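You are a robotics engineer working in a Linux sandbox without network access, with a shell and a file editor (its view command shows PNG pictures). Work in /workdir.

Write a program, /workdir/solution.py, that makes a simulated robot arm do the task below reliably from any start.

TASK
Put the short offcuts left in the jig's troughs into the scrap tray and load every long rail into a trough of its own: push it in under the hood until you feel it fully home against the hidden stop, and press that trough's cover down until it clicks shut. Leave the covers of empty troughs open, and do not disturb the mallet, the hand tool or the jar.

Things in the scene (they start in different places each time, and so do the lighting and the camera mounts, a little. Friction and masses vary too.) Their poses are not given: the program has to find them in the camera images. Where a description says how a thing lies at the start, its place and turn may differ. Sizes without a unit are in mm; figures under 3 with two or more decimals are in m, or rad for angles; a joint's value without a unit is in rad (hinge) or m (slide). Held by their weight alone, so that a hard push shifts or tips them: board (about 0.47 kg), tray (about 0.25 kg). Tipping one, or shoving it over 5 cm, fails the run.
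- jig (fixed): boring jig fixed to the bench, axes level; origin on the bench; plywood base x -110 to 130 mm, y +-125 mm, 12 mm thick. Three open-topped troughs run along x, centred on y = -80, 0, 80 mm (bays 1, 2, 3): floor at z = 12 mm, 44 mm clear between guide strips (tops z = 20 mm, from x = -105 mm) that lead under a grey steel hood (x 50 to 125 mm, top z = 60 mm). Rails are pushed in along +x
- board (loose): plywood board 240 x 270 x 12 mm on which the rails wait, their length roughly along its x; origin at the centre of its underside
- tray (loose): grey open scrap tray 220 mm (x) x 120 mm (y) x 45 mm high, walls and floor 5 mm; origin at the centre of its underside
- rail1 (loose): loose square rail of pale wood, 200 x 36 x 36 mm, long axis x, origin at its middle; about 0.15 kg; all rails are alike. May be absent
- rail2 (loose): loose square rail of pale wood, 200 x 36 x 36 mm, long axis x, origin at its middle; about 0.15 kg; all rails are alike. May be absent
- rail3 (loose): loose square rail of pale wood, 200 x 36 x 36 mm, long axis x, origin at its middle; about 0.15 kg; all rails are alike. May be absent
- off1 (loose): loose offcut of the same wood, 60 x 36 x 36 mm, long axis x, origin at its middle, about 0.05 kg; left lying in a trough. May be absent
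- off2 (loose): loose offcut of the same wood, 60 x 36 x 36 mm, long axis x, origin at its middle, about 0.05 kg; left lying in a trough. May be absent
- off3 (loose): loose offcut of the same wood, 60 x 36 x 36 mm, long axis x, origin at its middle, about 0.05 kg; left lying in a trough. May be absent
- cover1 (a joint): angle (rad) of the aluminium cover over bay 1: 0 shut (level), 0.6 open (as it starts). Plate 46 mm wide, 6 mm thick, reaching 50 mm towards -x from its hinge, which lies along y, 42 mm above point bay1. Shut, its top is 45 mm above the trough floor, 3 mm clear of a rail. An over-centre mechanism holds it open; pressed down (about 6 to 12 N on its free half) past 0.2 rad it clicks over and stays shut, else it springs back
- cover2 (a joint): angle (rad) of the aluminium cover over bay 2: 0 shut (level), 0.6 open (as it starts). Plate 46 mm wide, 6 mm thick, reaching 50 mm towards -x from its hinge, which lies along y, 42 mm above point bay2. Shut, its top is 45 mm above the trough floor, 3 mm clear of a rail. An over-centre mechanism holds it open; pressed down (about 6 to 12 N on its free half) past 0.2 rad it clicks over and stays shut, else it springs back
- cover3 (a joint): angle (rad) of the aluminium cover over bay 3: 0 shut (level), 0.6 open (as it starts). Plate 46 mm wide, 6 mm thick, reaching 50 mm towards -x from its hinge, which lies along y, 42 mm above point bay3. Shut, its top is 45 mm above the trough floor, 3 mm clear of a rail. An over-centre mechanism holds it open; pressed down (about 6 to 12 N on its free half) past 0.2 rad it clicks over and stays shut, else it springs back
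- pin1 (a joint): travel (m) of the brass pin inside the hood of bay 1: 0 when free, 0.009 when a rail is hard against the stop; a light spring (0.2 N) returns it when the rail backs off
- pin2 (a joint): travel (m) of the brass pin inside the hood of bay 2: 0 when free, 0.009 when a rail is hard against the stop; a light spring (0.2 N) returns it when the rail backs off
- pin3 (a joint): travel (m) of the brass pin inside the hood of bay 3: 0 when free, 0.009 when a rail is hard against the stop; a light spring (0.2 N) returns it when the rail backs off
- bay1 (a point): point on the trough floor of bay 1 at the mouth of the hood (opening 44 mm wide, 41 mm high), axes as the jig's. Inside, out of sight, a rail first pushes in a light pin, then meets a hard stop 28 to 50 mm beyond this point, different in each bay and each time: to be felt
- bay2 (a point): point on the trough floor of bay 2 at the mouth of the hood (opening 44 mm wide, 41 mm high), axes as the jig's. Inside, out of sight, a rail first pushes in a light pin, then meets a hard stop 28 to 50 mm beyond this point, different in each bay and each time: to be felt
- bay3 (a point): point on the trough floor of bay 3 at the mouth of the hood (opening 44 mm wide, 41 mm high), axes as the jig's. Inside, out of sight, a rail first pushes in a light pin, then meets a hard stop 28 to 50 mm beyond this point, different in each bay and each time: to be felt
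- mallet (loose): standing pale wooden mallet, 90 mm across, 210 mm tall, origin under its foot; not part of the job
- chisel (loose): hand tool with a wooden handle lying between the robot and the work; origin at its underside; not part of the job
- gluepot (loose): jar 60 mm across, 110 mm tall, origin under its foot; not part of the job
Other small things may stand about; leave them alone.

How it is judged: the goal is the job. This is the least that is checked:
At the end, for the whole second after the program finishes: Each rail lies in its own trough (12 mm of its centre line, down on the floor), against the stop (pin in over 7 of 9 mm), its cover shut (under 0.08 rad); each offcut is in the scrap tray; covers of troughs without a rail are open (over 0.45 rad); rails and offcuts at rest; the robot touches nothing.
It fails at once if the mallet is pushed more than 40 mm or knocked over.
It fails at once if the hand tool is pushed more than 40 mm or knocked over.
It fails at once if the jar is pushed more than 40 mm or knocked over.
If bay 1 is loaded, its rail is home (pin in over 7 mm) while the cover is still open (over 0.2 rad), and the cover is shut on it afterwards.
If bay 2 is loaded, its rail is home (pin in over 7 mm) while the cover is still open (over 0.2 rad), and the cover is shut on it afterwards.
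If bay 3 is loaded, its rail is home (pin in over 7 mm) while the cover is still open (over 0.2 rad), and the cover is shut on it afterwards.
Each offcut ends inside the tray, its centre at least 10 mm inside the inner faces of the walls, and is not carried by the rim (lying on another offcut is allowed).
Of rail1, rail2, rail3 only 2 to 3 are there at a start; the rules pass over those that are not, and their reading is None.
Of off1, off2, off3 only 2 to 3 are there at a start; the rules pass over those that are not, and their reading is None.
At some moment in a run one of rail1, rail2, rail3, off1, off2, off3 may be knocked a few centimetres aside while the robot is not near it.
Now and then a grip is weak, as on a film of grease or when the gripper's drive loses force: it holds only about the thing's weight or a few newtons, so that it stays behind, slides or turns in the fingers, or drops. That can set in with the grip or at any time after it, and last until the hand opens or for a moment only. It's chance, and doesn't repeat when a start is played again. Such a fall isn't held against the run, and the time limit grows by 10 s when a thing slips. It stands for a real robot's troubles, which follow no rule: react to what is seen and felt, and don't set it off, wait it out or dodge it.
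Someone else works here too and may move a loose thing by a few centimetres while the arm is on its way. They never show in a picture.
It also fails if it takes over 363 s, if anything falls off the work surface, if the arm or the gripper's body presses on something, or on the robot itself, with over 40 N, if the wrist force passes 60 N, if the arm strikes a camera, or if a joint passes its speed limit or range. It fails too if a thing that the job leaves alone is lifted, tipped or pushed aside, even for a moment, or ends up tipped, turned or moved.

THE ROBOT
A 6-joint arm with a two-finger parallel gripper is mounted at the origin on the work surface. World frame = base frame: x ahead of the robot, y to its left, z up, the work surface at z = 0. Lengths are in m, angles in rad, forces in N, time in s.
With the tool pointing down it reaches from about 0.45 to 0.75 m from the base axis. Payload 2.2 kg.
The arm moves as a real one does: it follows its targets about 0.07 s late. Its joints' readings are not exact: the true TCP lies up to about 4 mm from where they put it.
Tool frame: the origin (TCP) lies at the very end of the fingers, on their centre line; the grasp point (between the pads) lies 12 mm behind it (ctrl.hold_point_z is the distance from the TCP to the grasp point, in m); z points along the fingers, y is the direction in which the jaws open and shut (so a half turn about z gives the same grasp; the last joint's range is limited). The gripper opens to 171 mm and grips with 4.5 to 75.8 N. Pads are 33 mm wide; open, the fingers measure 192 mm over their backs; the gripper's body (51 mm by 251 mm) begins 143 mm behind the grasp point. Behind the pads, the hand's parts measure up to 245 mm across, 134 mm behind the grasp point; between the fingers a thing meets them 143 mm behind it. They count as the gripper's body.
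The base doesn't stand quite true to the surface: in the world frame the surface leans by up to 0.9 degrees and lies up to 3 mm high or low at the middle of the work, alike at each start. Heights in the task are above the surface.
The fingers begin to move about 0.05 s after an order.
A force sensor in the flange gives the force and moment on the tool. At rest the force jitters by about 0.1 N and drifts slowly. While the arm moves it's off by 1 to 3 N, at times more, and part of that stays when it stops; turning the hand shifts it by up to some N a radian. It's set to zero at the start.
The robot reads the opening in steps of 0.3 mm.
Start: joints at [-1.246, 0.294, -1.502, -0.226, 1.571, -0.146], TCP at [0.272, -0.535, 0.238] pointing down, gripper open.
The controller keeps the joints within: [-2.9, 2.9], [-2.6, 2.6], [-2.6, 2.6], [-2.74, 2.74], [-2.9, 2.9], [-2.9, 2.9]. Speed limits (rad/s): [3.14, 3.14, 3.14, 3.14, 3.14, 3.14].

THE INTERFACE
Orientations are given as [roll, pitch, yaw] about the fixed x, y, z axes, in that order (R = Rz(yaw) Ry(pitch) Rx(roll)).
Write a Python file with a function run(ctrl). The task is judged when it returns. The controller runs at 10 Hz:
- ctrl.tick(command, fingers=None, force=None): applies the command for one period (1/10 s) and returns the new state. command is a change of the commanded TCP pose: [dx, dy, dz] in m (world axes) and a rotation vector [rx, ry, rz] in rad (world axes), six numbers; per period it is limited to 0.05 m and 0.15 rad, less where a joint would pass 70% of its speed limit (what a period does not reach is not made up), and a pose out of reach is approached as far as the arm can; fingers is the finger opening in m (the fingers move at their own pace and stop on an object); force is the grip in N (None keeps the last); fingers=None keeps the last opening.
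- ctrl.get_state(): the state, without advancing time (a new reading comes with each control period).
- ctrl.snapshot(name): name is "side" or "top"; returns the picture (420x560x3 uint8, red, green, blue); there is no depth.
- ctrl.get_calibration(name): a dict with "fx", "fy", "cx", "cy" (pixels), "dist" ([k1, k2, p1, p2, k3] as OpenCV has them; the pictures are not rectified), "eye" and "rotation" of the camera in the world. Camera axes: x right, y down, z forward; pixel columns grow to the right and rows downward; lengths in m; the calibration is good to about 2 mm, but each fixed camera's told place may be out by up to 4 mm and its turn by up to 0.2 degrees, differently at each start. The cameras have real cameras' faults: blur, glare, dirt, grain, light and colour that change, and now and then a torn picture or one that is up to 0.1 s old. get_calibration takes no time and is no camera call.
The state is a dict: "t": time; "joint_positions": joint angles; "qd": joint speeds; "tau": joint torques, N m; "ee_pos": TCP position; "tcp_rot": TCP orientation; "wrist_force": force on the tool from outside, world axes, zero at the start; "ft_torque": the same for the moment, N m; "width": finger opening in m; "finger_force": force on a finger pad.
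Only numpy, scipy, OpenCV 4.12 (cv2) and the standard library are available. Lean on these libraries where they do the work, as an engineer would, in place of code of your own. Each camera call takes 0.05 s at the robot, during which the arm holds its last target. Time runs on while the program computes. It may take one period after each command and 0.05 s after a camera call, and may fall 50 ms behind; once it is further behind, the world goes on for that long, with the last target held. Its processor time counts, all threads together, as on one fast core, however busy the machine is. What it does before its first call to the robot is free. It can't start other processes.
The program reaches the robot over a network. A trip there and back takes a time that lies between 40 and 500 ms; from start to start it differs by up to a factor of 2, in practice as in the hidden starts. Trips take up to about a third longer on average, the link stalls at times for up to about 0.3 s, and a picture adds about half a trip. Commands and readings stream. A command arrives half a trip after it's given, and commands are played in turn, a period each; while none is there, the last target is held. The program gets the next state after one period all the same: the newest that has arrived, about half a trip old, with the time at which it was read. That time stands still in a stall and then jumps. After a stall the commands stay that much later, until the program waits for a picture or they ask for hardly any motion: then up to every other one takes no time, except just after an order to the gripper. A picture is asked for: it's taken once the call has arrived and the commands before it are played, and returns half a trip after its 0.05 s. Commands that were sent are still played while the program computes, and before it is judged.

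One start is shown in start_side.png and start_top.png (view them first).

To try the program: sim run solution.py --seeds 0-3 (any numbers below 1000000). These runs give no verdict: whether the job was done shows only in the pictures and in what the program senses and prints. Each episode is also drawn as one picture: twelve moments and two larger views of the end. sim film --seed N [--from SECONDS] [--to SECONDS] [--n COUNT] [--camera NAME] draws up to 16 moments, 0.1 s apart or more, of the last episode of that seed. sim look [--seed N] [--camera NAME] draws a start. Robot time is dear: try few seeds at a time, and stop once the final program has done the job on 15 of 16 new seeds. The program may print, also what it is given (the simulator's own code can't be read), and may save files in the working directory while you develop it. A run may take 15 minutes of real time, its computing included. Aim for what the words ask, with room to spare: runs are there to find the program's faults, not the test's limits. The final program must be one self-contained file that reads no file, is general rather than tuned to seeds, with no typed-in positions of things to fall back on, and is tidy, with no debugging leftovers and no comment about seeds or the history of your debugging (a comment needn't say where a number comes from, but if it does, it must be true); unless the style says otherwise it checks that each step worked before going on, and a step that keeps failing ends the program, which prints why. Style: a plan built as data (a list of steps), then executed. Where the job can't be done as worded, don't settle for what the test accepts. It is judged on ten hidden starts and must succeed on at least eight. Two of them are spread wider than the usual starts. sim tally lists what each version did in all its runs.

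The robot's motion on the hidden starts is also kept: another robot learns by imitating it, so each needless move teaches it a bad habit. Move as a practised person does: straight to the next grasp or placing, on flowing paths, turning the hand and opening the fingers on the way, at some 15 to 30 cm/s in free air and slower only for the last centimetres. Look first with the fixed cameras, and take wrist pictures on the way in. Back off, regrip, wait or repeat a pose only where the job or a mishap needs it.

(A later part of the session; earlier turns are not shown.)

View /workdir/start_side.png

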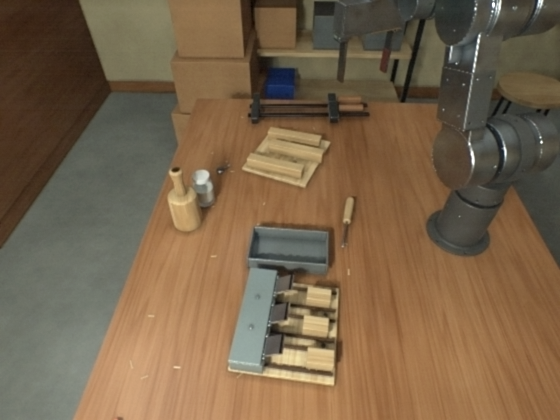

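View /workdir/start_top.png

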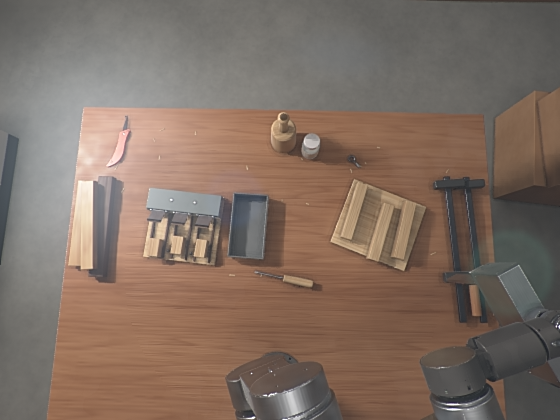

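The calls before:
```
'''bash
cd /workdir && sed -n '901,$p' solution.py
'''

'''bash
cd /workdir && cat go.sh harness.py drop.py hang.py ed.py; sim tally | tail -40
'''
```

```text
            best, lead = self.rival(offcut, [camera])
            if lead > 0.06:
                offcut.put(best.pose)
        self.keep_watch(camera)

    def keep_watch(self, camera):
        """If a picture just taken shows that a waiting piece has been knocked, find it now, while the arm is away."""
        if any(not piece.done and self.vanished(piece, [camera]) and self.in_plain_view(piece) for piece in self.pieces):
            print("  a waiting piece has been moved: finding it again")
            self.photograph([other for other in self.cameras if other is not camera])
            self.review()

    def move_tray(self, new, cameras):
        for offcut in self.scrapped():
            offcut.put(compose(new, compose(inverse(self.tray.pose), offcut.pose)))
        self.tray.pose = new
        self.memorise(self.tray, cameras)

    def review(self, wanted=None, dropped_at=None, scatter=0.0):
        """Find what has moved in the latest pictures, and `wanted` in any case. Returns the pieces not found."""
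        self.changed = True
        for camera in self.cameras:
            camera.discount([])
        for thing in (self.tray, self.board, self.mallet):
            if not self.unmoved(thing, self.cameras):
                yaws = [0] if thing is self.mallet else spread(0.42, 0.06)
                new = search(self.cameras, thing.shape, grid(thing.pose, 0.07, 0.07, 7 * MM, yaws), tries=2).pose
                if thing is self.tray:
                    self.move_tray(new, self.cameras)
                thing.pose = new
                self.memorise(thing)
        self.read_covers()
        for camera in self.cameras:
            camera.discount(self.fixtures)
        unplaced = [piece for piece in self.pieces
                    if not (piece.done and piece.shape is RAIL) and not self.unmoved(piece, self.cameras)
                    and not (piece is self.picked and self.arm.holding) and (piece is wanted or self.in_plain_view(piece))]
        unplaced.sort(key=lambda p: (p is wanted, -Matcher(self.cameras, p.shape, p.pose)(p.pose)[0]))
        if wanted:
            wanted.vindicated = True
        in_hand = [self.picked] if self.arm.holding else []
        return [piece for i, piece in enumerate(unplaced) if not self.find_again(
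            piece, self.solids(without=unplaced[i:] + in_hand), dropped_at if piece is wanted else None, scatter)]

    def find_again(self, piece, solids, dropped_at, scatter):
        """Look for a piece near its old place, and within `scatter` of where it was dropped."""
        shape = piece.shape
        turn = 7 * MM / shape.radius
        poses = grid(piece.pose, 0.09, 0.09, 6 * MM, spread(0.7 if shape is RAIL else np.pi / 2, turn))
        if dropped_at is not None:
            poses = np.vstack([poses, grid(dropped_at, scatter, scatter, 7 * MM, spread(np.pi / 2, turn))])
        if piece.done:
            poses = grid(self.tray.pose, 0.09, 0.04, 5 * MM, spread(np.pi / 2, turn))
        poses = self.settled(shape, poses, solids)
        if shape is OFFCUT and dropped_at is not None:
            on_end = poses[poses[:, 4] == 0] + pose(z=(shape.length - SIDE) / 2, pitch=1.57)
            poses = np.vstack([poses, on_end])
        match = self.best_match(piece, poses, solids) if dropped_at is None else self.best_fall(piece, poses, solids)
        if match.score < 0.115:
            return piece.done
        piece.pose, piece.vindicated = match.pose, apart(shape, match.pose, piece.pose) < 5 * MM
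        self.memorise(piece)
        if shape is RAIL:
            piece.bay = self.trough_of(piece)
        elif not piece.done:
            corners = local(frame(self.tray.pose), piece.boxes[0].points())
            piece.done = bool(np.all(np.abs(corners[:, :2]) < (110 * MM, 60 * MM)))
        return True

    def best_match(self, piece, poses, solids):
        """Where a piece is that may have been knocked; in doubt, where it was."""
        stayed = refine(self.cameras, piece.shape, piece.pose, solids)
        poses = np.vstack([poses[poses[:, 2] < piece.pose[2] + 12 * MM], piece.pose])
        match = search(self.cameras, piece.shape, poses, solids, tries=8)
        familiar = any(self.likeness(piece, camera) > 0.55 for camera in self.cameras)
        return match if match.score > stayed.score + (0.05 if familiar else 0.0) else stayed

    def best_fall(self, piece, poses, solids):
        """Where a dropped piece is, going by the edges that were not there at the start."""
        around = [Box(b.frame, b.half + 6 * MM) for b in piece.boxes]
        for camera in self.cameras:
            earlier = self.first_look[camera].copy()
            camera.blank(earlier, around)
            camera.discount(self.fixtures + [other for other in self.pieces if other is not piece], earlier)

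        def credible(p):
            found = Thing(piece.name, piece.shape, p, looks=self.first_look)
            if any(apart(piece.shape, p, phantom) < 0.02 for phantom in self.phantoms):
                return False
            if piece.shape is OFFCUT and self.trough_of(found, play=2) is not None and self.light_over_strips(p) < 0.1:
                return False
            return apart(piece.shape, p, piece.pose) < 0.02 or not any(self.likeness(found, c) > 0.8 for c in self.cameras)

        shape = FALLEN_OFFCUT if piece.shape is OFFCUT else RAIL
        level = [m for m in candidates(self.cameras, shape, poses, solids, stride=1, tries=80) if credible(m.pose)]
        askew = [refine(self.cameras, shape, m.pose, solids, free=(1,) * 6) for m in level[:20]]
        matches = level + [Match(0.8 * m.score, m.pose) for m in askew if credible(m.pose)]
        return max(matches, key=lambda m: m.score, default=Match(0.0, piece.pose))

    def trough_of(self, piece, play=1):
        """The bay on whose floor a piece lies, if any."""
        x, y, z, yaw, _, _ = compose(inverse(self.jig.pose), pose(*piece.pose[:4]))
        bay = int(np.abs(np.subtract(BAY_Y, y)).argmin())
        lined_up = abs(y - BAY_Y[bay]) < play * 7 * MM and abs(np.sin(yaw)) < play * 0.17
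        return bay if lined_up and -0.11 < x < 0.05 and z < FLOOR + SIDE / 2 + play * 3 * MM else None

    def set_cover(self, bay, angle):
        self.covers[bay] = angle
        self.jig.shape = jig_shape(self.covers)

    def seen_front(self, rail, bay):
        """The x in the jig at which the side camera puts the front end of a rail in a trough."""
        fronts = np.arange(20, 106) * MM
        poses = np.array([self.in_jig(pose(front - RAIL.length / 2, BAY_Y[bay], FLOOR + SIDE / 2)) for front in fronts])
        return fronts[Matcher([self.side], RAIL, poses[-1], self.solids(without=[rail]))(poses).argmax()]

    def backed_out(self, rail):
        """How far a loaded rail has slid back since it was let go, judged by its rear end in the side view."""
        camera, slides = self.side, np.arange(-2, 95) * MM
        poses = np.array([compose(rail.pose, pose(-slide)) for slide in slides])
        patch = np.array([(x, y, 18) for x in range(-106, -90, 2) for y in range(-12, 13, 4)]) * MM
        now = camera.sample(camera.surface, frame(poses), patch, patch)[0]
        before = camera.sample(rail.looks[camera], frame([rail.pose]), patch, patch)[0]
        scores, play, margin = correlation(now, before), 2 * MM, 0.1
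        if np.isnan(scores[:5]).any():
            scores = Matcher(self.cameras, RAIL, rail.pose, self.solids(without=[rail]))(poses)
            play, margin = 10 * MM, 0.07
        clear = np.nanmax(scores) > scores[slides <= play].max() + margin
        return slides[np.nanargmax(scores)] if clear else 0.0

    def droop(self, rail, grip):
        """How far the rail has swung down between the pads; `grip` is the hand's pose on the rail."""
        pads = pose(z=11 * MM)
        on_pads = inverse(compose(grip, pads))
        swings = [(angle, slide) for angle in np.arange(0, 1.5, 0.04) for slide in (0, 0.01, 0.02, 0.03)]
        pivot = frame(self.arm.target) @ frame(pads)
        poses = [pose_of(pivot @ frame(pose(pitch=angle)) @ frame(on_pads) @ frame(pose(slide))) for angle, slide in swings]
        used = []
        for camera in self.by_view(rail):
            self.photograph([camera])
            used.append(camera)
            shifts = grid(pose(), 3 * MM, 3 * MM, 3 * MM, [0])
            scores = np.concatenate([
                Matcher(used, RAIL, group[len(group) // 2])((group[:, None] + shifts).reshape(-1, 6))
                for group in np.array_split(np.array(poses), 5)])
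            angle, slide = swings[scores.argmax() // len(shifts)]
            if angle < 0.25:
                return 0.0, 0.0
        return angle, slide

    def openness(self, bay):
        """How much better a cover matches the pictures open than shut."""
        arm, shifts = arm_boxes(self.arm.target, self.arm.state["width"]), grid(pose(), MM, MM, MM, [0])
        shut, lifted = (Matcher(self.cameras, COVER, p, arm)(p + shifts).max()
                        for p in (self.in_jig(cover_pose(bay, angle)) for angle in (0, COVER_OPEN)))
        return lifted - shut

    def read_covers(self):
        """Take note of covers that clearly are not as thought; says whether there were any."""
        before = list(self.covers)
        for bay in range(3):
            openness = self.openness(bay)
            if abs(openness) > 0.12:
                self.set_cover(bay, COVER_OPEN if openness > 0 else 0.0)
        return self.covers != before


# ----------------------------------------------------------------------- job

class Step(NamedTuple):
    what: str
    action: Callable
    piece: Thing = None
    bay: int = None


class Grasp(NamedTuple):
    room: float                 # least gap around the open fingers
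    hand: np.ndarray
    opening: float


def rail_grip(lean, behind):
    """The hand's pose on a rail, so far behind its middle that the fingers stay clear of the cover."""
    return pose(-behind - COVER_RISE * np.tan(lean), z=-2 * MM + 12 * MM * np.sin(lean), pitch=lean)


class Job:
    def __init__(self, ctrl):
        self.arm = Arm(ctrl)
        self.scene = Scene(ctrl, self.arm)
        self.felt_y = 0.0       # how far beside the place where they were seen the troughs are felt
        self.held = None        # the pose in the hand of the piece last picked up

    # ---- planning

    def plan(self):
        """The steps that are still to do."""
        scene = self.scene
        offcuts = sorted(scene.waiting(OFFCUT), key=lambda o: np.linalg.norm(o.pose[:2] - self.arm.target[:2]))
        rails = [piece for piece in scene.pieces if piece.shape is RAIL]
        steps = [Step(f"put {offcut.name} in the tray", self.scrap, offcut) for offcut in offcuts]

        for rail in rails:
            if rail.bay is not None and not rail.done:
                steps.append(Step(f"push {rail.name} home in bay {rail.bay + 1}", self.push_again, rail, rail.bay))
            if rail.bay is not None and scene.covers[rail.bay]:
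                steps.append(Step(f"shut cover {rail.bay + 1}", self.shut, bay=rail.bay))

        free = sorted(set(range(3)) - {rail.bay for rail in rails}, key=lambda bay: (
            self.grip_for(bay)[4], np.linalg.norm(self.in_bay(bay, pose())[:2] - scene.board.pose[:2])))
        loose, taken = [rail for rail in rails if rail.bay is None], []
        openings = [Step(f"open cover {bay + 1}", self.reopen, bay=bay) for bay in free if not scene.covers[bay]]
        for bay in free[:len(loose)]:
            grasps = {rail: self.grasp(rail, self.grip_for(bay), taken) for rail in loose if rail not in taken}
            distance = {rail: np.linalg.norm(rail.pose[:2] - scene.jig.pose[:2]) for rail in grasps}
            rail = max(grasps, key=lambda r: (distance[r] < 0.24, min(grasps[r].room, 12 * MM), -distance[r]))
            if grasps[rail].room < ROOM or (openings and distance[rail] < 0.24):
                if self.any_grasp(rail, taken).room < ROOM and self.nudge_path(rail, taken):
                    steps.append(Step(f"push an end of {rail.name} out", self.nudge, rail))
                steps.append(Step(f"lay {rail.name} in the clear", self.set_aside, rail, bay))
            steps += openings + [Step(f"load {rail.name} into bay {bay + 1}", self.load, rail, bay),
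                                 Step(f"shut cover {bay + 1}", self.shut, bay=bay)]
            openings, taken = [], taken + [rail]
        return steps + openings + [Step("look the work over", self.inspect)]

    def in_bay(self, bay, p):
        """A pose given from the point on the bench under a trough's centre line at the jig's x = 0."""
        return self.scene.in_jig(p + pose(y=BAY_Y[bay] + self.felt_y))

    def grip_for(self, bay):
        """The grip for loading a bay: upright, unless the hand has to lean to get that near the base."""
        for lean in LEANS:
            grip = rail_grip(lean, 30 * MM)
            if all(in_reach(self.holding_rail(bay, grip, *at[:3])) for at in (*WAY_IN, (30, 0, 0))):
                break
        return grip

    def holding_rail(self, bay, grip, front, lift, pitch=0.0):
        """The hand's pose that has the rail's lower front edge at x = `front`, `lift` above the floor (in mm)."""
        edge = self.in_bay(bay, pose(front * MM, z=FLOOR + lift * MM, pitch=pitch))
        return compose(edge, grip + pose(-RAIL.length / 2, z=SIDE / 2))

    def upright(self, piece):
        """A piece's pose without roll, told from the end that points as the jig does; in a trough, centred."""
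        x, y, z, yaw, pitch, _ = piece.pose
        bay = self.scene.trough_of(piece)
        if bay is not None:
            return self.in_bay(bay, pose(local(frame(self.scene.jig.pose), (x, y, z))[0], z=FLOOR + SIDE / 2))
        half_turns = round((yaw - self.scene.jig.pose[3]) / np.pi)
        return pose(x, y, z, yaw - half_turns * np.pi, pitch * (-1) ** half_turns)

    def grasp(self, piece, grip, gone=(), width=SIDE):
        """The grasp with the hand at `grip` on a piece, opened so that it has most room on the way down."""
        hand = compose(self.upright(piece), grip)
        if not in_reach(hand) or self.mallet_gap(hand) < 10 * MM:
            return Grasp(-np.inf, hand, SIDE)
        tips = hand[2] - 16.5 * MM * abs(np.sin(hand[4]))
        others = [b for b in self.scene.solids(without=[piece, *gone])
                  if b.top > tips - 2 * MM and clearance(hand[None, :3], [b]) < 0.12]
        options = []
        for opening in width + np.arange(6, 37, 3) * MM:
            points = np.vstack([b.points((5, 3, 16)) for b in placed(finger_boxes(opening), hand)])
            options.append(Grasp(min(clearance(points, others), (opening - width) / 2), hand, opening))
        return max(options, key=lambda grasp: grasp.room)

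    def any_grasp(self, piece, gone=()):
        """The grasp nearest to a piece's middle that is in reach and has room; an offcut may be taken by its ends."""
        centre, length = self.upright(piece), piece.shape.length
< truncated lines 270-393 >
... compose(inverse(arm.target), self.upright(piece)) * (1, 0, 1, 1, 1, 1)
        scene.picked, piece.bay = piece, None
        self.give_way(piece)

    def give_way(self, piece):
        """If closing has jammed the piece against something, move with it; in a trough, learn from it."""
        arm, bay = self.arm, self.scene.trough_of(piece)
        if abs(arm.force[1]) > 3.5:
            arm.settle()
        if abs(arm.force[1]) > 3.5:
            dragged = local(frame(arm.target), arm.hand[:3])[1]
            arm.move(Leg(compose(arm.target, pose(y=dragged + np.sign(arm.force[1]) * 3.5 * MM)), NEAR))
            if bay is not None:
                self.felt_y = local(frame(self.scene.jig.pose), arm.target[:3])[1] - BAY_Y[bay]

    def carry(self, piece, goal, height):
        self.arm.move(*self.route(goal, height, placed(piece.shape.boxes, self.held)))
        piece.put(compose(self.arm.target, self.held))

    def scrap(self, step):
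        arm, scene, offcut = self.arm, self.scene, step.piece
        if not arm.holding:
            self.pick(offcut, self.any_grasp(offcut))
            x, y, _ = local(frame(scene.jig.pose), offcut.boxes[0].points()).T
            under_cover = x.max() + 6 * MM
            if 0 < under_cover < 0.07 and np.abs(y).min() < 0.105:
                arm.move(Leg(arm.target + pose(*frame(scene.jig.pose)[:3, :3] @ (-under_cover, 0, 2 * MM)), NEAR))
        place = self.tray_place()
        self.carry(offcut, place, TRAVEL_Z + place[2] - 0.02)
        scene.check_tray()
        arm.resync()
        place = self.tray_place()
        arm.tare()
        blocked = arm.move(Leg(place + pose(z=0.06), blend=0.015), Leg(place, NEAR), until=lambda: arm.force[2] > 10)
        if blocked and arm.hand[2] > place[2] + 0.02:
            raise Mishap("it came down on something in the tray")
        offcut.pose, offcut.done = compose(place - pose(z=3 * MM), self.held), True
        arm.release()

    def nudge(self, step):
        arm, rail = self.arm, step.piece
        path = self.nudge_path(rail)
        if path is None:
            raise Mishap(f"the fingers can't get at {rail.name}")
        start, end, after = path
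        rail.put(after)
        arm.move(*self.route(start, TRAVEL_Z, opening=0.0), Leg(start + pose(z=0.04)), Leg(start, NEAR, 5 * MM))
        arm.tare()
        if arm.move(Leg(end, NEAR / 2), until=lambda: abs(arm.force[0]) > 8):
            raise Mishap(f"{rail.name} does not slide")

    def set_aside(self, step):
        arm, rail = self.arm, step.piece
        self.pick(rail, self.any_grasp(rail))
        place = self.clear_place(rail, step.bay)
        hand = compose(place + pose(z=2 * MM), inverse(self.held))
        height = 0.08 if np.linalg.norm(hand[:3] - arm.target[:3]) < 0.1 else RAIL_TRAVEL_Z
        arm.grip = 2 * FIRM_GRIP
        arm.move(*self.route(hand, height, placed(RAIL.boxes, self.held)), Leg(hand + pose(z=0.025), NEAR))
        arm.grip = LIGHT_GRIP
        arm.move(Leg(hand, NEAR))
        rail.put(place)
        arm.release()

    def load(self, step):
        arm, rail, bay = self.arm, step.piece, step.bay
        grip = self.grip_for(bay)
        self.pick(rail, self.grasp(rail, grip))
        arm.grip = FIRM_GRIP
        self.carry(rail, self.holding_rail(bay, grip, *WAY_IN[0][:3]), RAIL_TRAVEL_Z)
        droop, slide = self.scene.droop(rail, grip)
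        grip = grip - pose(slide)
        arm.resync()
        arm.tare()
        if droop:
            print(f"  the rail hangs {np.degrees(droop):.0f} degrees down: righting it on the trough floor")
            self.right_rail(bay, grip, droop)
        self.push_home(rail, bay, grip, WAY_IN[3:] if droop else WAY_IN)

    def push_again(self, step):
        """Grip a rail that already lies in a trough, well behind its middle, and push it home."""
        rail, bay = step.piece, step.bay
        grips = [rail_grip(lean, 45 * MM) for lean in LEANS]
        grip = next((g for g in grips if in_reach(compose(self.upright(rail), g))), grips[0])
        self.pick(rail, self.grasp(rail, grip))
        self.push_home(rail, bay, grip, ())

    def right_rail(self, bay, grip, droop):
        """Set a drooping rail's nose on the trough floor and lower the hand, so that it swings back between the pads."""
        arm, pads, legs = self.arm, pose(z=11 * MM), []
        for angle in np.linspace(droop, 0, 10):
            swung = compose(compose(grip, pads), compose(pose(pitch=-angle), -pads))
            front = np.interp(angle, (0, 0.55), (20, -42))
            legs.append(Leg(self.holding_rail(bay, swung, front, 0, NOSE_DOWN + angle), 0.07, 0.01))
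        arm.grip = LIGHT_GRIP / 2
        if arm.move(Leg(at_height(legs[0].goal, arm.target[2]), NEAR, 0.01), *legs, until=lambda: np.linalg.norm(arm.force) > 16):
            raise Mishap("the rail does not swing back", dropped_at=arm.hand)

    def regrip(self, place):
        """Let go, so that the rail lies flat in its trough, and grip it again with the hand at `place`."""
        self.arm.release()
        self.arm.move(Leg(place, NEAR))
        self.arm.settle()
        self.arm.tare()
        self.arm.close()

    def feel_for_trough(self, bay):
        """Slide the rail sideways until it sinks off a guide strip or meets one's side, and centre it from there."""
        arm, start = self.arm, self.arm.target
        axes = frame(self.scene.jig.pose)
        on_strip = arm.force[2] > 6

        def sunk():
            return on_strip and arm.force[2] < 3.5

        def blocked():
            return -way * arm.force[1] > 6 + 0.7 * abs(arm.force[2])

        for reach in (7 * MM, -9 * MM, 12 * MM):
            way = np.sign(reach)
            if arm.move(Leg(compose(start, pose(y=reach)), FEEL / 2), until=lambda: sunk() or blocked()):
                centre = local(axes, arm.hand[:3])[1] + way * (-4 * MM if blocked() else 3 * MM)
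                self.felt_y = centre - BAY_Y[bay]
                arm.move(Leg(compose(start, pose(y=centre - local(axes, start[:3])[1])), FEEL))
                return
        raise Mishap("the trough is not to be felt")

    def push_home(self, rail, bay, grip, way_in):
        """Take the rail along `way_in` and on through its trough until the stop is felt, and let go of it there."""
        arm, scene = self.arm, self.scene
        limit = PUSH_LIMIT - COVER_RISE * np.tan(grip[4])
        rise, regrips = 0.0, 0

        def at(front, lift=0.0, pitch=0.0):
            return self.holding_rail(bay, grip, front, lift + rise, pitch)

        def front_at(hand):
            nose = transform(frame(hand) @ frame(inverse(grip)), [RAIL.length / 2, 0, -SIDE / 2])
            return local(frame(scene.jig.pose), nose)[0] / MM

        arm.grip = LIGHT_GRIP
        for turn in range(15):
            farthest = (limit + RAIL.length / 2 - grip[0]) / MM
            way = [*(way_in or [(70, 0.3, 0.0, 0.06)]), (farthest, 0.3, 0.0, FEEL)]
            if turn or not way_in:
                way = [point for point in way[:-1] if point[0] > front_at(arm.target)] + way[-1:]
            arm.move(*[Leg(at(*point[:3]), point[3], 0.012 if point[0] < 0 else 4 * MM) for point in way],
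                     until=lambda: np.any(np.abs(arm.force) > (8, 8, 14)))
            front = front_at(arm.hand)
            arm.settle()
            back, sideways, up = arm.force * (-1, 1, 1)
            stopped = back > max(7, 0.45 * (abs(sideways) + abs(up)))
            down = max(arm.hand[2], arm.target[2]) < at(front, 3.5)[2]
            if stopped and down and front > 66:
                break
            if regrips > 3 or turn == 14 or (front < 25 and np.linalg.norm(arm.force) > 8):
                raise Mishap("the rail does not go home against its stop")
            if stopped and front > 66:
                self.regrip(at(front - 5))
            elif stopped or (up > 8 and not down):
                print("  the rail is caught on its way in: feeling for the middle of the trough")
                front = min(front, 30 if stopped else 70)
                arm.move(Leg(at_height(at(front), arm.target[2]), NEAR, 3 * MM), Leg(at(front, 4), FEEL))
                arm.settle()
                self.feel_for_trough(bay)
                self.regrip(at(front))
            elif max(abs(sideways), abs(up)) > 5:
                aside, upward = np.sign([sideways, up]) * (np.abs([sideways, up]) > 5) * (2.5, 1.5)
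                self.felt_y, rise = self.felt_y + aside * MM, rise + upward
                arm.move(Leg(compose(arm.target, pose(0, aside * MM, upward * MM)), FEEL))
                arm.settle()
                continue
            elif front_at(arm.target) > farthest - 1:
                print("  no stop felt: gripping the rail again further back")
                grip = grip - pose(50 * MM)
                self.regrip(at(farthest))
            else:
                continue
            way_in, regrips = (), regrips + 1

        arm.release(meanwhile=lambda: scene.photograph([scene.side]))
        if regrips:
            scene.side.discount([scene.jig])
            front = scene.seen_front(rail, bay) / MM
        rail.pose = scene.in_jig(pose(front * MM - RAIL.length / 2, BAY_Y[bay], FLOOR + SIDE / 2))
        rail.bay, rail.done = bay, front > 66
        scene.memorise(rail, [scene.side])
        if not rail.done:
            raise Moved("the rail has stopped short of home")
        scene.keep_watch(scene.side)

    def shut(self, step):
        """Press the cover's free edge down along its arc, past the click but short of the rail."""
        arm, bay = self.arm, step.bay

        def on_edge(angle):
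            x, _, z = transform(frame(cover_pose(bay, angle)), [-50 * MM, 0, 3 * MM])
            return self.in_bay(bay, pose(1.2 * x - 2 * MM, z=z))

        above = on_edge(COVER_OPEN) + pose(z=0.018)
        if arm.target[2] < FLOOR + SIDE and abs(local(frame(above), arm.target[:3])[1]) < 10 * MM:
            clear = at_height(arm.target, FLOOR + SIDE + 6 * MM)
            legs = [Leg(clear), Leg(at_height(clear, above[2]), blend=0.012, opening=14 * MM)]
        else:
            legs = self.route(above, TRAVEL_Z, opening=14 * MM)
        pushes = []

        def overloaded():
            pushes.append(arm.force[2])
            return arm.hand[2] > FLOOR + SIDE + 10 * MM and pushes[-1] > 30

        arc = [Leg(on_edge(angle), 0.04, 0.005) for angle in (0.45, 0.3, 0.09)]
        arm.move(*legs, Leg(above, blend=0.012), Leg(on_edge(COVER_OPEN) + pose(z=2 * MM), NEAR, 0.005), *arc,
                 until=overloaded)
        clicked = arm.wait(lambda: not overloaded() and arm.hand[2] < on_edge(0.14)[2] and pushes[-1] < max(pushes[-8:]) - 2, 0.6)
        if not clicked:
            arm.move(Leg(at_height(arm.target, TRAVEL_Z)))
            self.scene.photograph(self.scene.cameras)
            if self.scene.openness(bay) > 0:
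                raise Mishap("the cover did not click shut")
        self.scene.set_cover(bay, 0.0)

    def reopen(self, step):
        """Lift, by its sides, a cover that something has knocked shut."""
        arm, bay = self.arm, step.bay
        arc = [self.in_bay(bay, pose(50 * MM - 42 * MM * np.cos(a), z=46 * MM + 42 * MM * np.sin(a))) for a in (0, 0.25, 0.5)]
        arm.move(*self.route(arc[0], TRAVEL_Z, opening=68 * MM), Leg(arc[0], NEAR))
        arm.close()
        arm.holding, arm.grip = False, 1.5 * LIGHT_GRIP
        arm.move(*[Leg(p, FEEL) for p in arc[1:]])
        arm.settle()
        arm.release()
        arm.move(Leg(at_height(arm.target, TRAVEL_Z)))
        self.scene.photograph(self.scene.cameras)
        if self.scene.openness(bay) < 0:
            raise Mishap("the cover did not open")
        self.scene.set_cover(bay, COVER_OPEN)

    def inspect(self, _step):
        """Check that nothing has been overlooked, or knocked out of place since it was done."""
        arm, scene = self.arm, self.scene
        arm.move(Leg(at_height(arm.target, max(arm.target[2], TRAVEL_Z))))
        scene.photograph(scene.cameras)
        if scene.read_covers():
            raise Mishap("a cover is not as it was left")
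        for camera in scene.cameras:
            camera.discount(scene.fixtures)
        for rail in scene.pieces:
            slide = scene.backed_out(rail) if rail.shape is RAIL else 0
            if slide:
                rail.pose, rail.done = compose(rail.pose, pose(-slide)), False
                scene.memorise(rail)
                raise Moved(f"{rail.name} has slid {slide / MM:.0f} mm back from its stop")
        scene.discover(RAIL)
        if scene.waiting(RAIL):
            raise Mishap("there is another rail on the board")

    # ---- execution

    def recover(self, step, mishap):
        """Get the hand out of the cameras' way, if it is in it, and find the loose things again."""
        arm, scene = self.arm, self.scene
        wanted, dropped_at = mishap.missing or step.piece, mishap.dropped_at
        if arm.holding and wanted.shape is RAIL:
            wanted.put(compose(arm.hand, self.held))
            arm.release()
        for reluctance, scatter in ((2.0, 0.15), (0.3, 0.2), (0.05, 0.35)):
            focus = scene.tray if arm.holding else wanted or scene.jig
            spot = focus.pose if dropped_at is None else dropped_at
            area = Thing("area", TRAY if reluctance > 1 else BOARD, pose(*spot[:2], 0, focus.pose[3]))
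            start = at_height(arm.target, max(arm.target[2], TRAVEL_Z))
            options = [p for p in start + grid(pose(), 0.18, 0.3, 0.06, [0])
                       if in_reach(p) and np.hypot(*p[:2]) > 0.42 and 0.25 < p[0] < 0.65] + [start]
            aside = max(options, key=lambda p: sum(scene.views(area, p).values()) - reluctance * np.linalg.norm(p - start))
            arm.move(*self.route(aside, start[2]))
            scene.photograph(scene.cameras)
            if wanted not in scene.review(wanted, dropped_at, scatter):
                return
        raise Mishap(f"{mishap}, and now {wanted.name} is not to be found")

    def execute(self):
        """Work through the plan; after a mishap, look again and plan what is left."""
        steps, failures = self.plan(), Counter()
        while steps:
            step = steps.pop(0)
            print(step.what)
            try:
                step.action(step)
            except Mishap as mishap:
                failures[step.what] += 1
                if failures[step.what] == ATTEMPTS:
                    raise Mishap(f"could not {step.what} in {ATTEMPTS} attempts: {mishap}") from mishap
                print(f"  {mishap}: planning anew")
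                if not isinstance(mishap, Moved):
                    self.recover(step, mishap)
                self.scene.changed = True
            if self.scene.changed:
                steps, self.scene.changed = self.plan(), False


def run(ctrl):
    cv2.setNumThreads(1)
    try:
        Job(ctrl).execute()
        print("done")
    except Mishap as mishap:
        print(f"stopped: {mishap}")
```

```text
#!/bin/bash
# go.sh seeds [extra.py]
cat solution.py harness.py $2 > dbg.py; sim run dbg.py --seeds $1 > last.log; cat last.log >> all.log
python3 - <<'P'
import re,os
for s,k in re.findall(r'^seed (\d+):.*?key (\S+)',open('last.log').read(),re.S|re.M):
    if os.path.exists(f'runs/k_{k}.pkl'): os.rename(f'runs/k_{k}.pkl',f'runs/s{s}.pkl')
P
grep -v -e '^    key' -e 'printed:' -e 'shut cover .$' last.log | sed 's,(forces smoothed.*limit),,; s,of it while the program computed,cpu,'

# ---- development harness
import pickle as _pk, builtins as _b
_run=run
class _C:
    def __init__(s,c): s.c=c; s.log=[]; s.pics=[]; s.msgs=[]; s.cal={n:c.get_calibration(n) for n in('top','side')}; s.t=0; s.job=None
    def get_state(s): return s.c.get_state()
    def get_calibration(s,n): return s.cal[n]
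    def snapshot(s,n):
        im=s.c.snapshot(n); a=s.job.arm; sc=getattr(s.job,'scene',None)
        s.pics.append((s.t,n,im,a.target.copy(),a.state['width'],[(t.name,t.pose.copy(),t.done) for t in sc.fixtures+[sc.mallet]+sc.pieces] if sc else None)); return im
    def tick(s,cmd,f=None,g=None):
        cmd,f,g=_inject(s,cmd,f,g)
        st=s.c.tick(cmd,f,g); s.t=st['t']; s.log.append((st,s.job.arm.target.copy(),s.job.arm.zero,f,g)); return st
def _inject(s,cmd,f,g): return cmd,f,g
def print(*a):
    n=' '.join(filter(None,_notes)); _notes.clear()
    _b.print(('  ~ '+n if n else '')+'\n%.1f'%_c.t,*a,end=''); _c.msgs.append((len(_c.log),' '.join(map(str,a))))
_ji=Job.__init__
def _init(s,c):
    c.job=s; _ji(s,c); sc=s.scene
    print(' | '.join('%s %s'%(t.name,t.pose[[0,1,3]].round(2)) for t in sc.fixtures+[sc.mallet]))
Job.__init__=_init
_rv=Scene.review
def _rev(s,*a,**k):
    old={t:t.pose.copy() for t in s.fixtures+s.pieces}; r=_rv(s,*a,**k)
    for t,p in old.items():
        if apart(t.shape,t.pose,p)>.008: print('    #moved',t.name,p.round(3),t.pose.round(3),['%.2f'%Matcher([c],t.shape,t.pose)(t.pose)[0] for c in s.cameras])
    return r
Scene.review=_rev
_ph=Job.push_home
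def _p(s,*a):
    r=_ph(s,*a); print('    #home %.0f'%(local(frame(s.scene.jig.pose),a[0].pose[:3])[0]*1e3+100),'felt_y %.1f lean %.2f'%(s.felt_y*1e3,a[2][4])); return r
Job.push_home=_p
def _spy(name,fmt):
    f=getattr(Scene,name)
    def g(s,*a):
        r=f(s,*a); _notes.append(fmt(a,r)); return r
    setattr(Scene,name,g)
_notes=[]
_spy('rival',lambda a,r:'ADV %s%s[%s] %.2f'%(a[0].name[0],a[0].name[-1],''.join(c.name[0] for c in a[1]),r[1]) if r[1] else '')
_spy('likeness',lambda a,r:'%s%s%s %.2f'%(a[0].name[0],a[0].name[-1],a[1].name[0],r) if r<.78 else '')
_sh=Scene.sight_hand
def _s(s):
    p=s.jig.pose; _sh(s); _notes.append('hand %s'%((s.jig.pose-p)[:2]*1e3).round(1))
Scene.sight_hand=_s
_spy('openness',lambda a,r:'c%.2f'%r)
_spy('backed_out',lambda a,r:'back %.0f'%(r*1e3))
_spy('light_over_strips',lambda a,r:'strip %.2f'%r)
def run(ctrl):
    global _c
    np.set_printoptions(suppress=True,linewidth=250)
    _c=_C(ctrl); k='%.6f'%_c.cal['top']['eye'][0]; _b.print('key',k)
    def dump():
        sc=getattr(_c.job,'scene',None)
        _pk.dump(dict(log=_c.log,pics=_c.pics,cal=_c.cal,msgs=_c.msgs,frames=sc and [c.frame for c in sc.cameras],jig=sc and sc.jig.pose),open('runs/k_%s.pkl'%k,'wb'))
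    try:
        _run(_c); _c.snapshot('top'); _c.snapshot('side')
    finally: dump(); _b.print()
_rng=np.random.default_rng(); _st=dict(n=0,left={},was=False)
def _inject(s,cmd,f,g):
    a=s.job.arm; p=s.job.scene.picked
    if a.holding and p is not None and a.target[2]>.1:
        k=p.name[0]; _st['left'].setdefault(k,int(_rng.integers(1,22 if k=='r' else 9))); _st['left'][k]-=1
        if _st['left'][k]==0: print('  !!drop',a.target[:3].round(2)); _st['n']=2; return cmd,.046,g
    if _st['n']:
        _st['n']-=1
        if not _st['n']: return cmd,.018,g
    return cmd,f,g
# first rail is taken with the hand tipped back, so that it hangs nose-down when carried;
# the last is pulled 3 mm back after its cover is shut; each rail's seating is re-measured
_pick=Job.pick; _h=[]
def _p2(s,piece,g):
    if piece.shape is RAIL and not _h:
        for a in (.65,.45):
            h=compose(compose(g.hand,pose(z=.011)),compose(pose(pitch=-a),pose(z=-.011)))
            if in_reach(h) and in_reach(h+pose(-.03)): break
        _h.append(a); print('  !!hang',a); s.arm.move(*s.route(h,.14,opening=.06),Leg(h,NEAR)); s.arm.close()
        s.held=compose(inverse(g.hand),s.upright(piece)); s.scene.picked=piece; s.arm.grip=30
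        s.arm.move(Leg(at_height(h,.185)),Leg(at_height(g.hand,.185),.15)); return
    _pick(s,piece,g)
Job.pick=_p2
_in=Job.inspect; _b2=[]
def _i2(s,step):
    if not _b2:
        _b2.append(1); a=s.arm
        for k,r in enumerate([p for p in s.scene.pieces if p.shape is RAIL][:2]):
            h=compose(s.upright(r),rail_grip(0,.045)); a.move(*s.route(h,.13,opening=.06),Leg(h,NEAR)); a.settle(); a.settle(); a.close(); a.settle(); a.tare(); h0=a.hand
            if k==0:
                a.move(Leg(compose(h,pose(.007)),.005)); a.settle(); print('  !!gap %.1f'%(local(frame(h0),a.hand[:3])[0]*1e3),a.force.round(1))
            else:
                a.move(Leg(compose(h,pose(-.004)),.01)); a.settle(); print('  !!pulled %.1f'%(local(frame(h0),a.hand[:3])[0]*1e3))
            a.release()
    _in(s,step)
Job.inspect=_i2
s=open('solution.py').read()
def rep(a,b):
    global s
    assert s.count(a)==1,(s.count(a),a); s=s.replace(a,b)
def between(a,b,new):
    global s
    i=s.index(a); j=s.index(b,i); s=s[:i]+new+s[j:]
def all_(a,b):
    global s
    s=s.replace(a,b)
def save(): open('solution.py','w').write(s)
version 1, grab.py: 4 runs, on seeds 0-3; peak wrist force 0 N, highest fall 0 mm, largest shift of a thing to be left alone 0 mm
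version 2, grab.py: 16 runs, on seeds 4-19; peak wrist force 0 N, highest fall 0 mm, largest shift of a thing to be left alone 0 mm
version 3, probe.py: 1 runs, on seeds 0; peak wrist force 60 N, highest fall 0 mm, largest shift of a thing to be left alone 0 mm
version 4, probe2.py: 1 runs, on seeds 0; peak wrist force 21 N, highest fall 0 mm, largest shift of a thing to be left alone 0 mm
version 5, dbg.py: 2 runs, on seeds 0-1; peak wrist force 20 N, highest fall 0 mm, largest shift of a thing to be left alone 0 mm
version 6, dbg.py: 4 runs, on seeds 0,2-4; peak wrist force 61 N, highest fall 2 mm, largest shift of a thing to be left alone 38 mm
version 7, dbg.py: 8 runs, on seeds 4-11; peak wrist force 20 N, highest fall 0 mm, largest shift of a thing to be left alone 1 mm
version 8, dbg.py: 4 runs, on seeds 0,2-4; peak wrist force 24 N, highest fall 2 mm, largest shift of a thing to be left alone 0 mm
version 9, dbg.py: 12 runs, on seeds 0,3,5-14; peak wrist force 26 N, highest fall 1 mm, largest shift of a thing to be left alone 0 mm
version 10, dbg.py: 6 runs, on seeds 15-20; peak wrist force 25 N, highest fall 90 mm, largest shift of a thing to be left alone 29 mm
version 11, dbg.py: 3 runs, on seeds 1-2,14; peak wrist force 14 N, highest fall 0 mm, largest shift of a thing to be left alone 0 mm
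version 12, dbg.py: 3 runs, on seeds 1-2,14; peak wrist force 23 N, highest fall 0 mm, largest shift of a thing to be left alone 0 mm
The program as it stands hasn't run.
```

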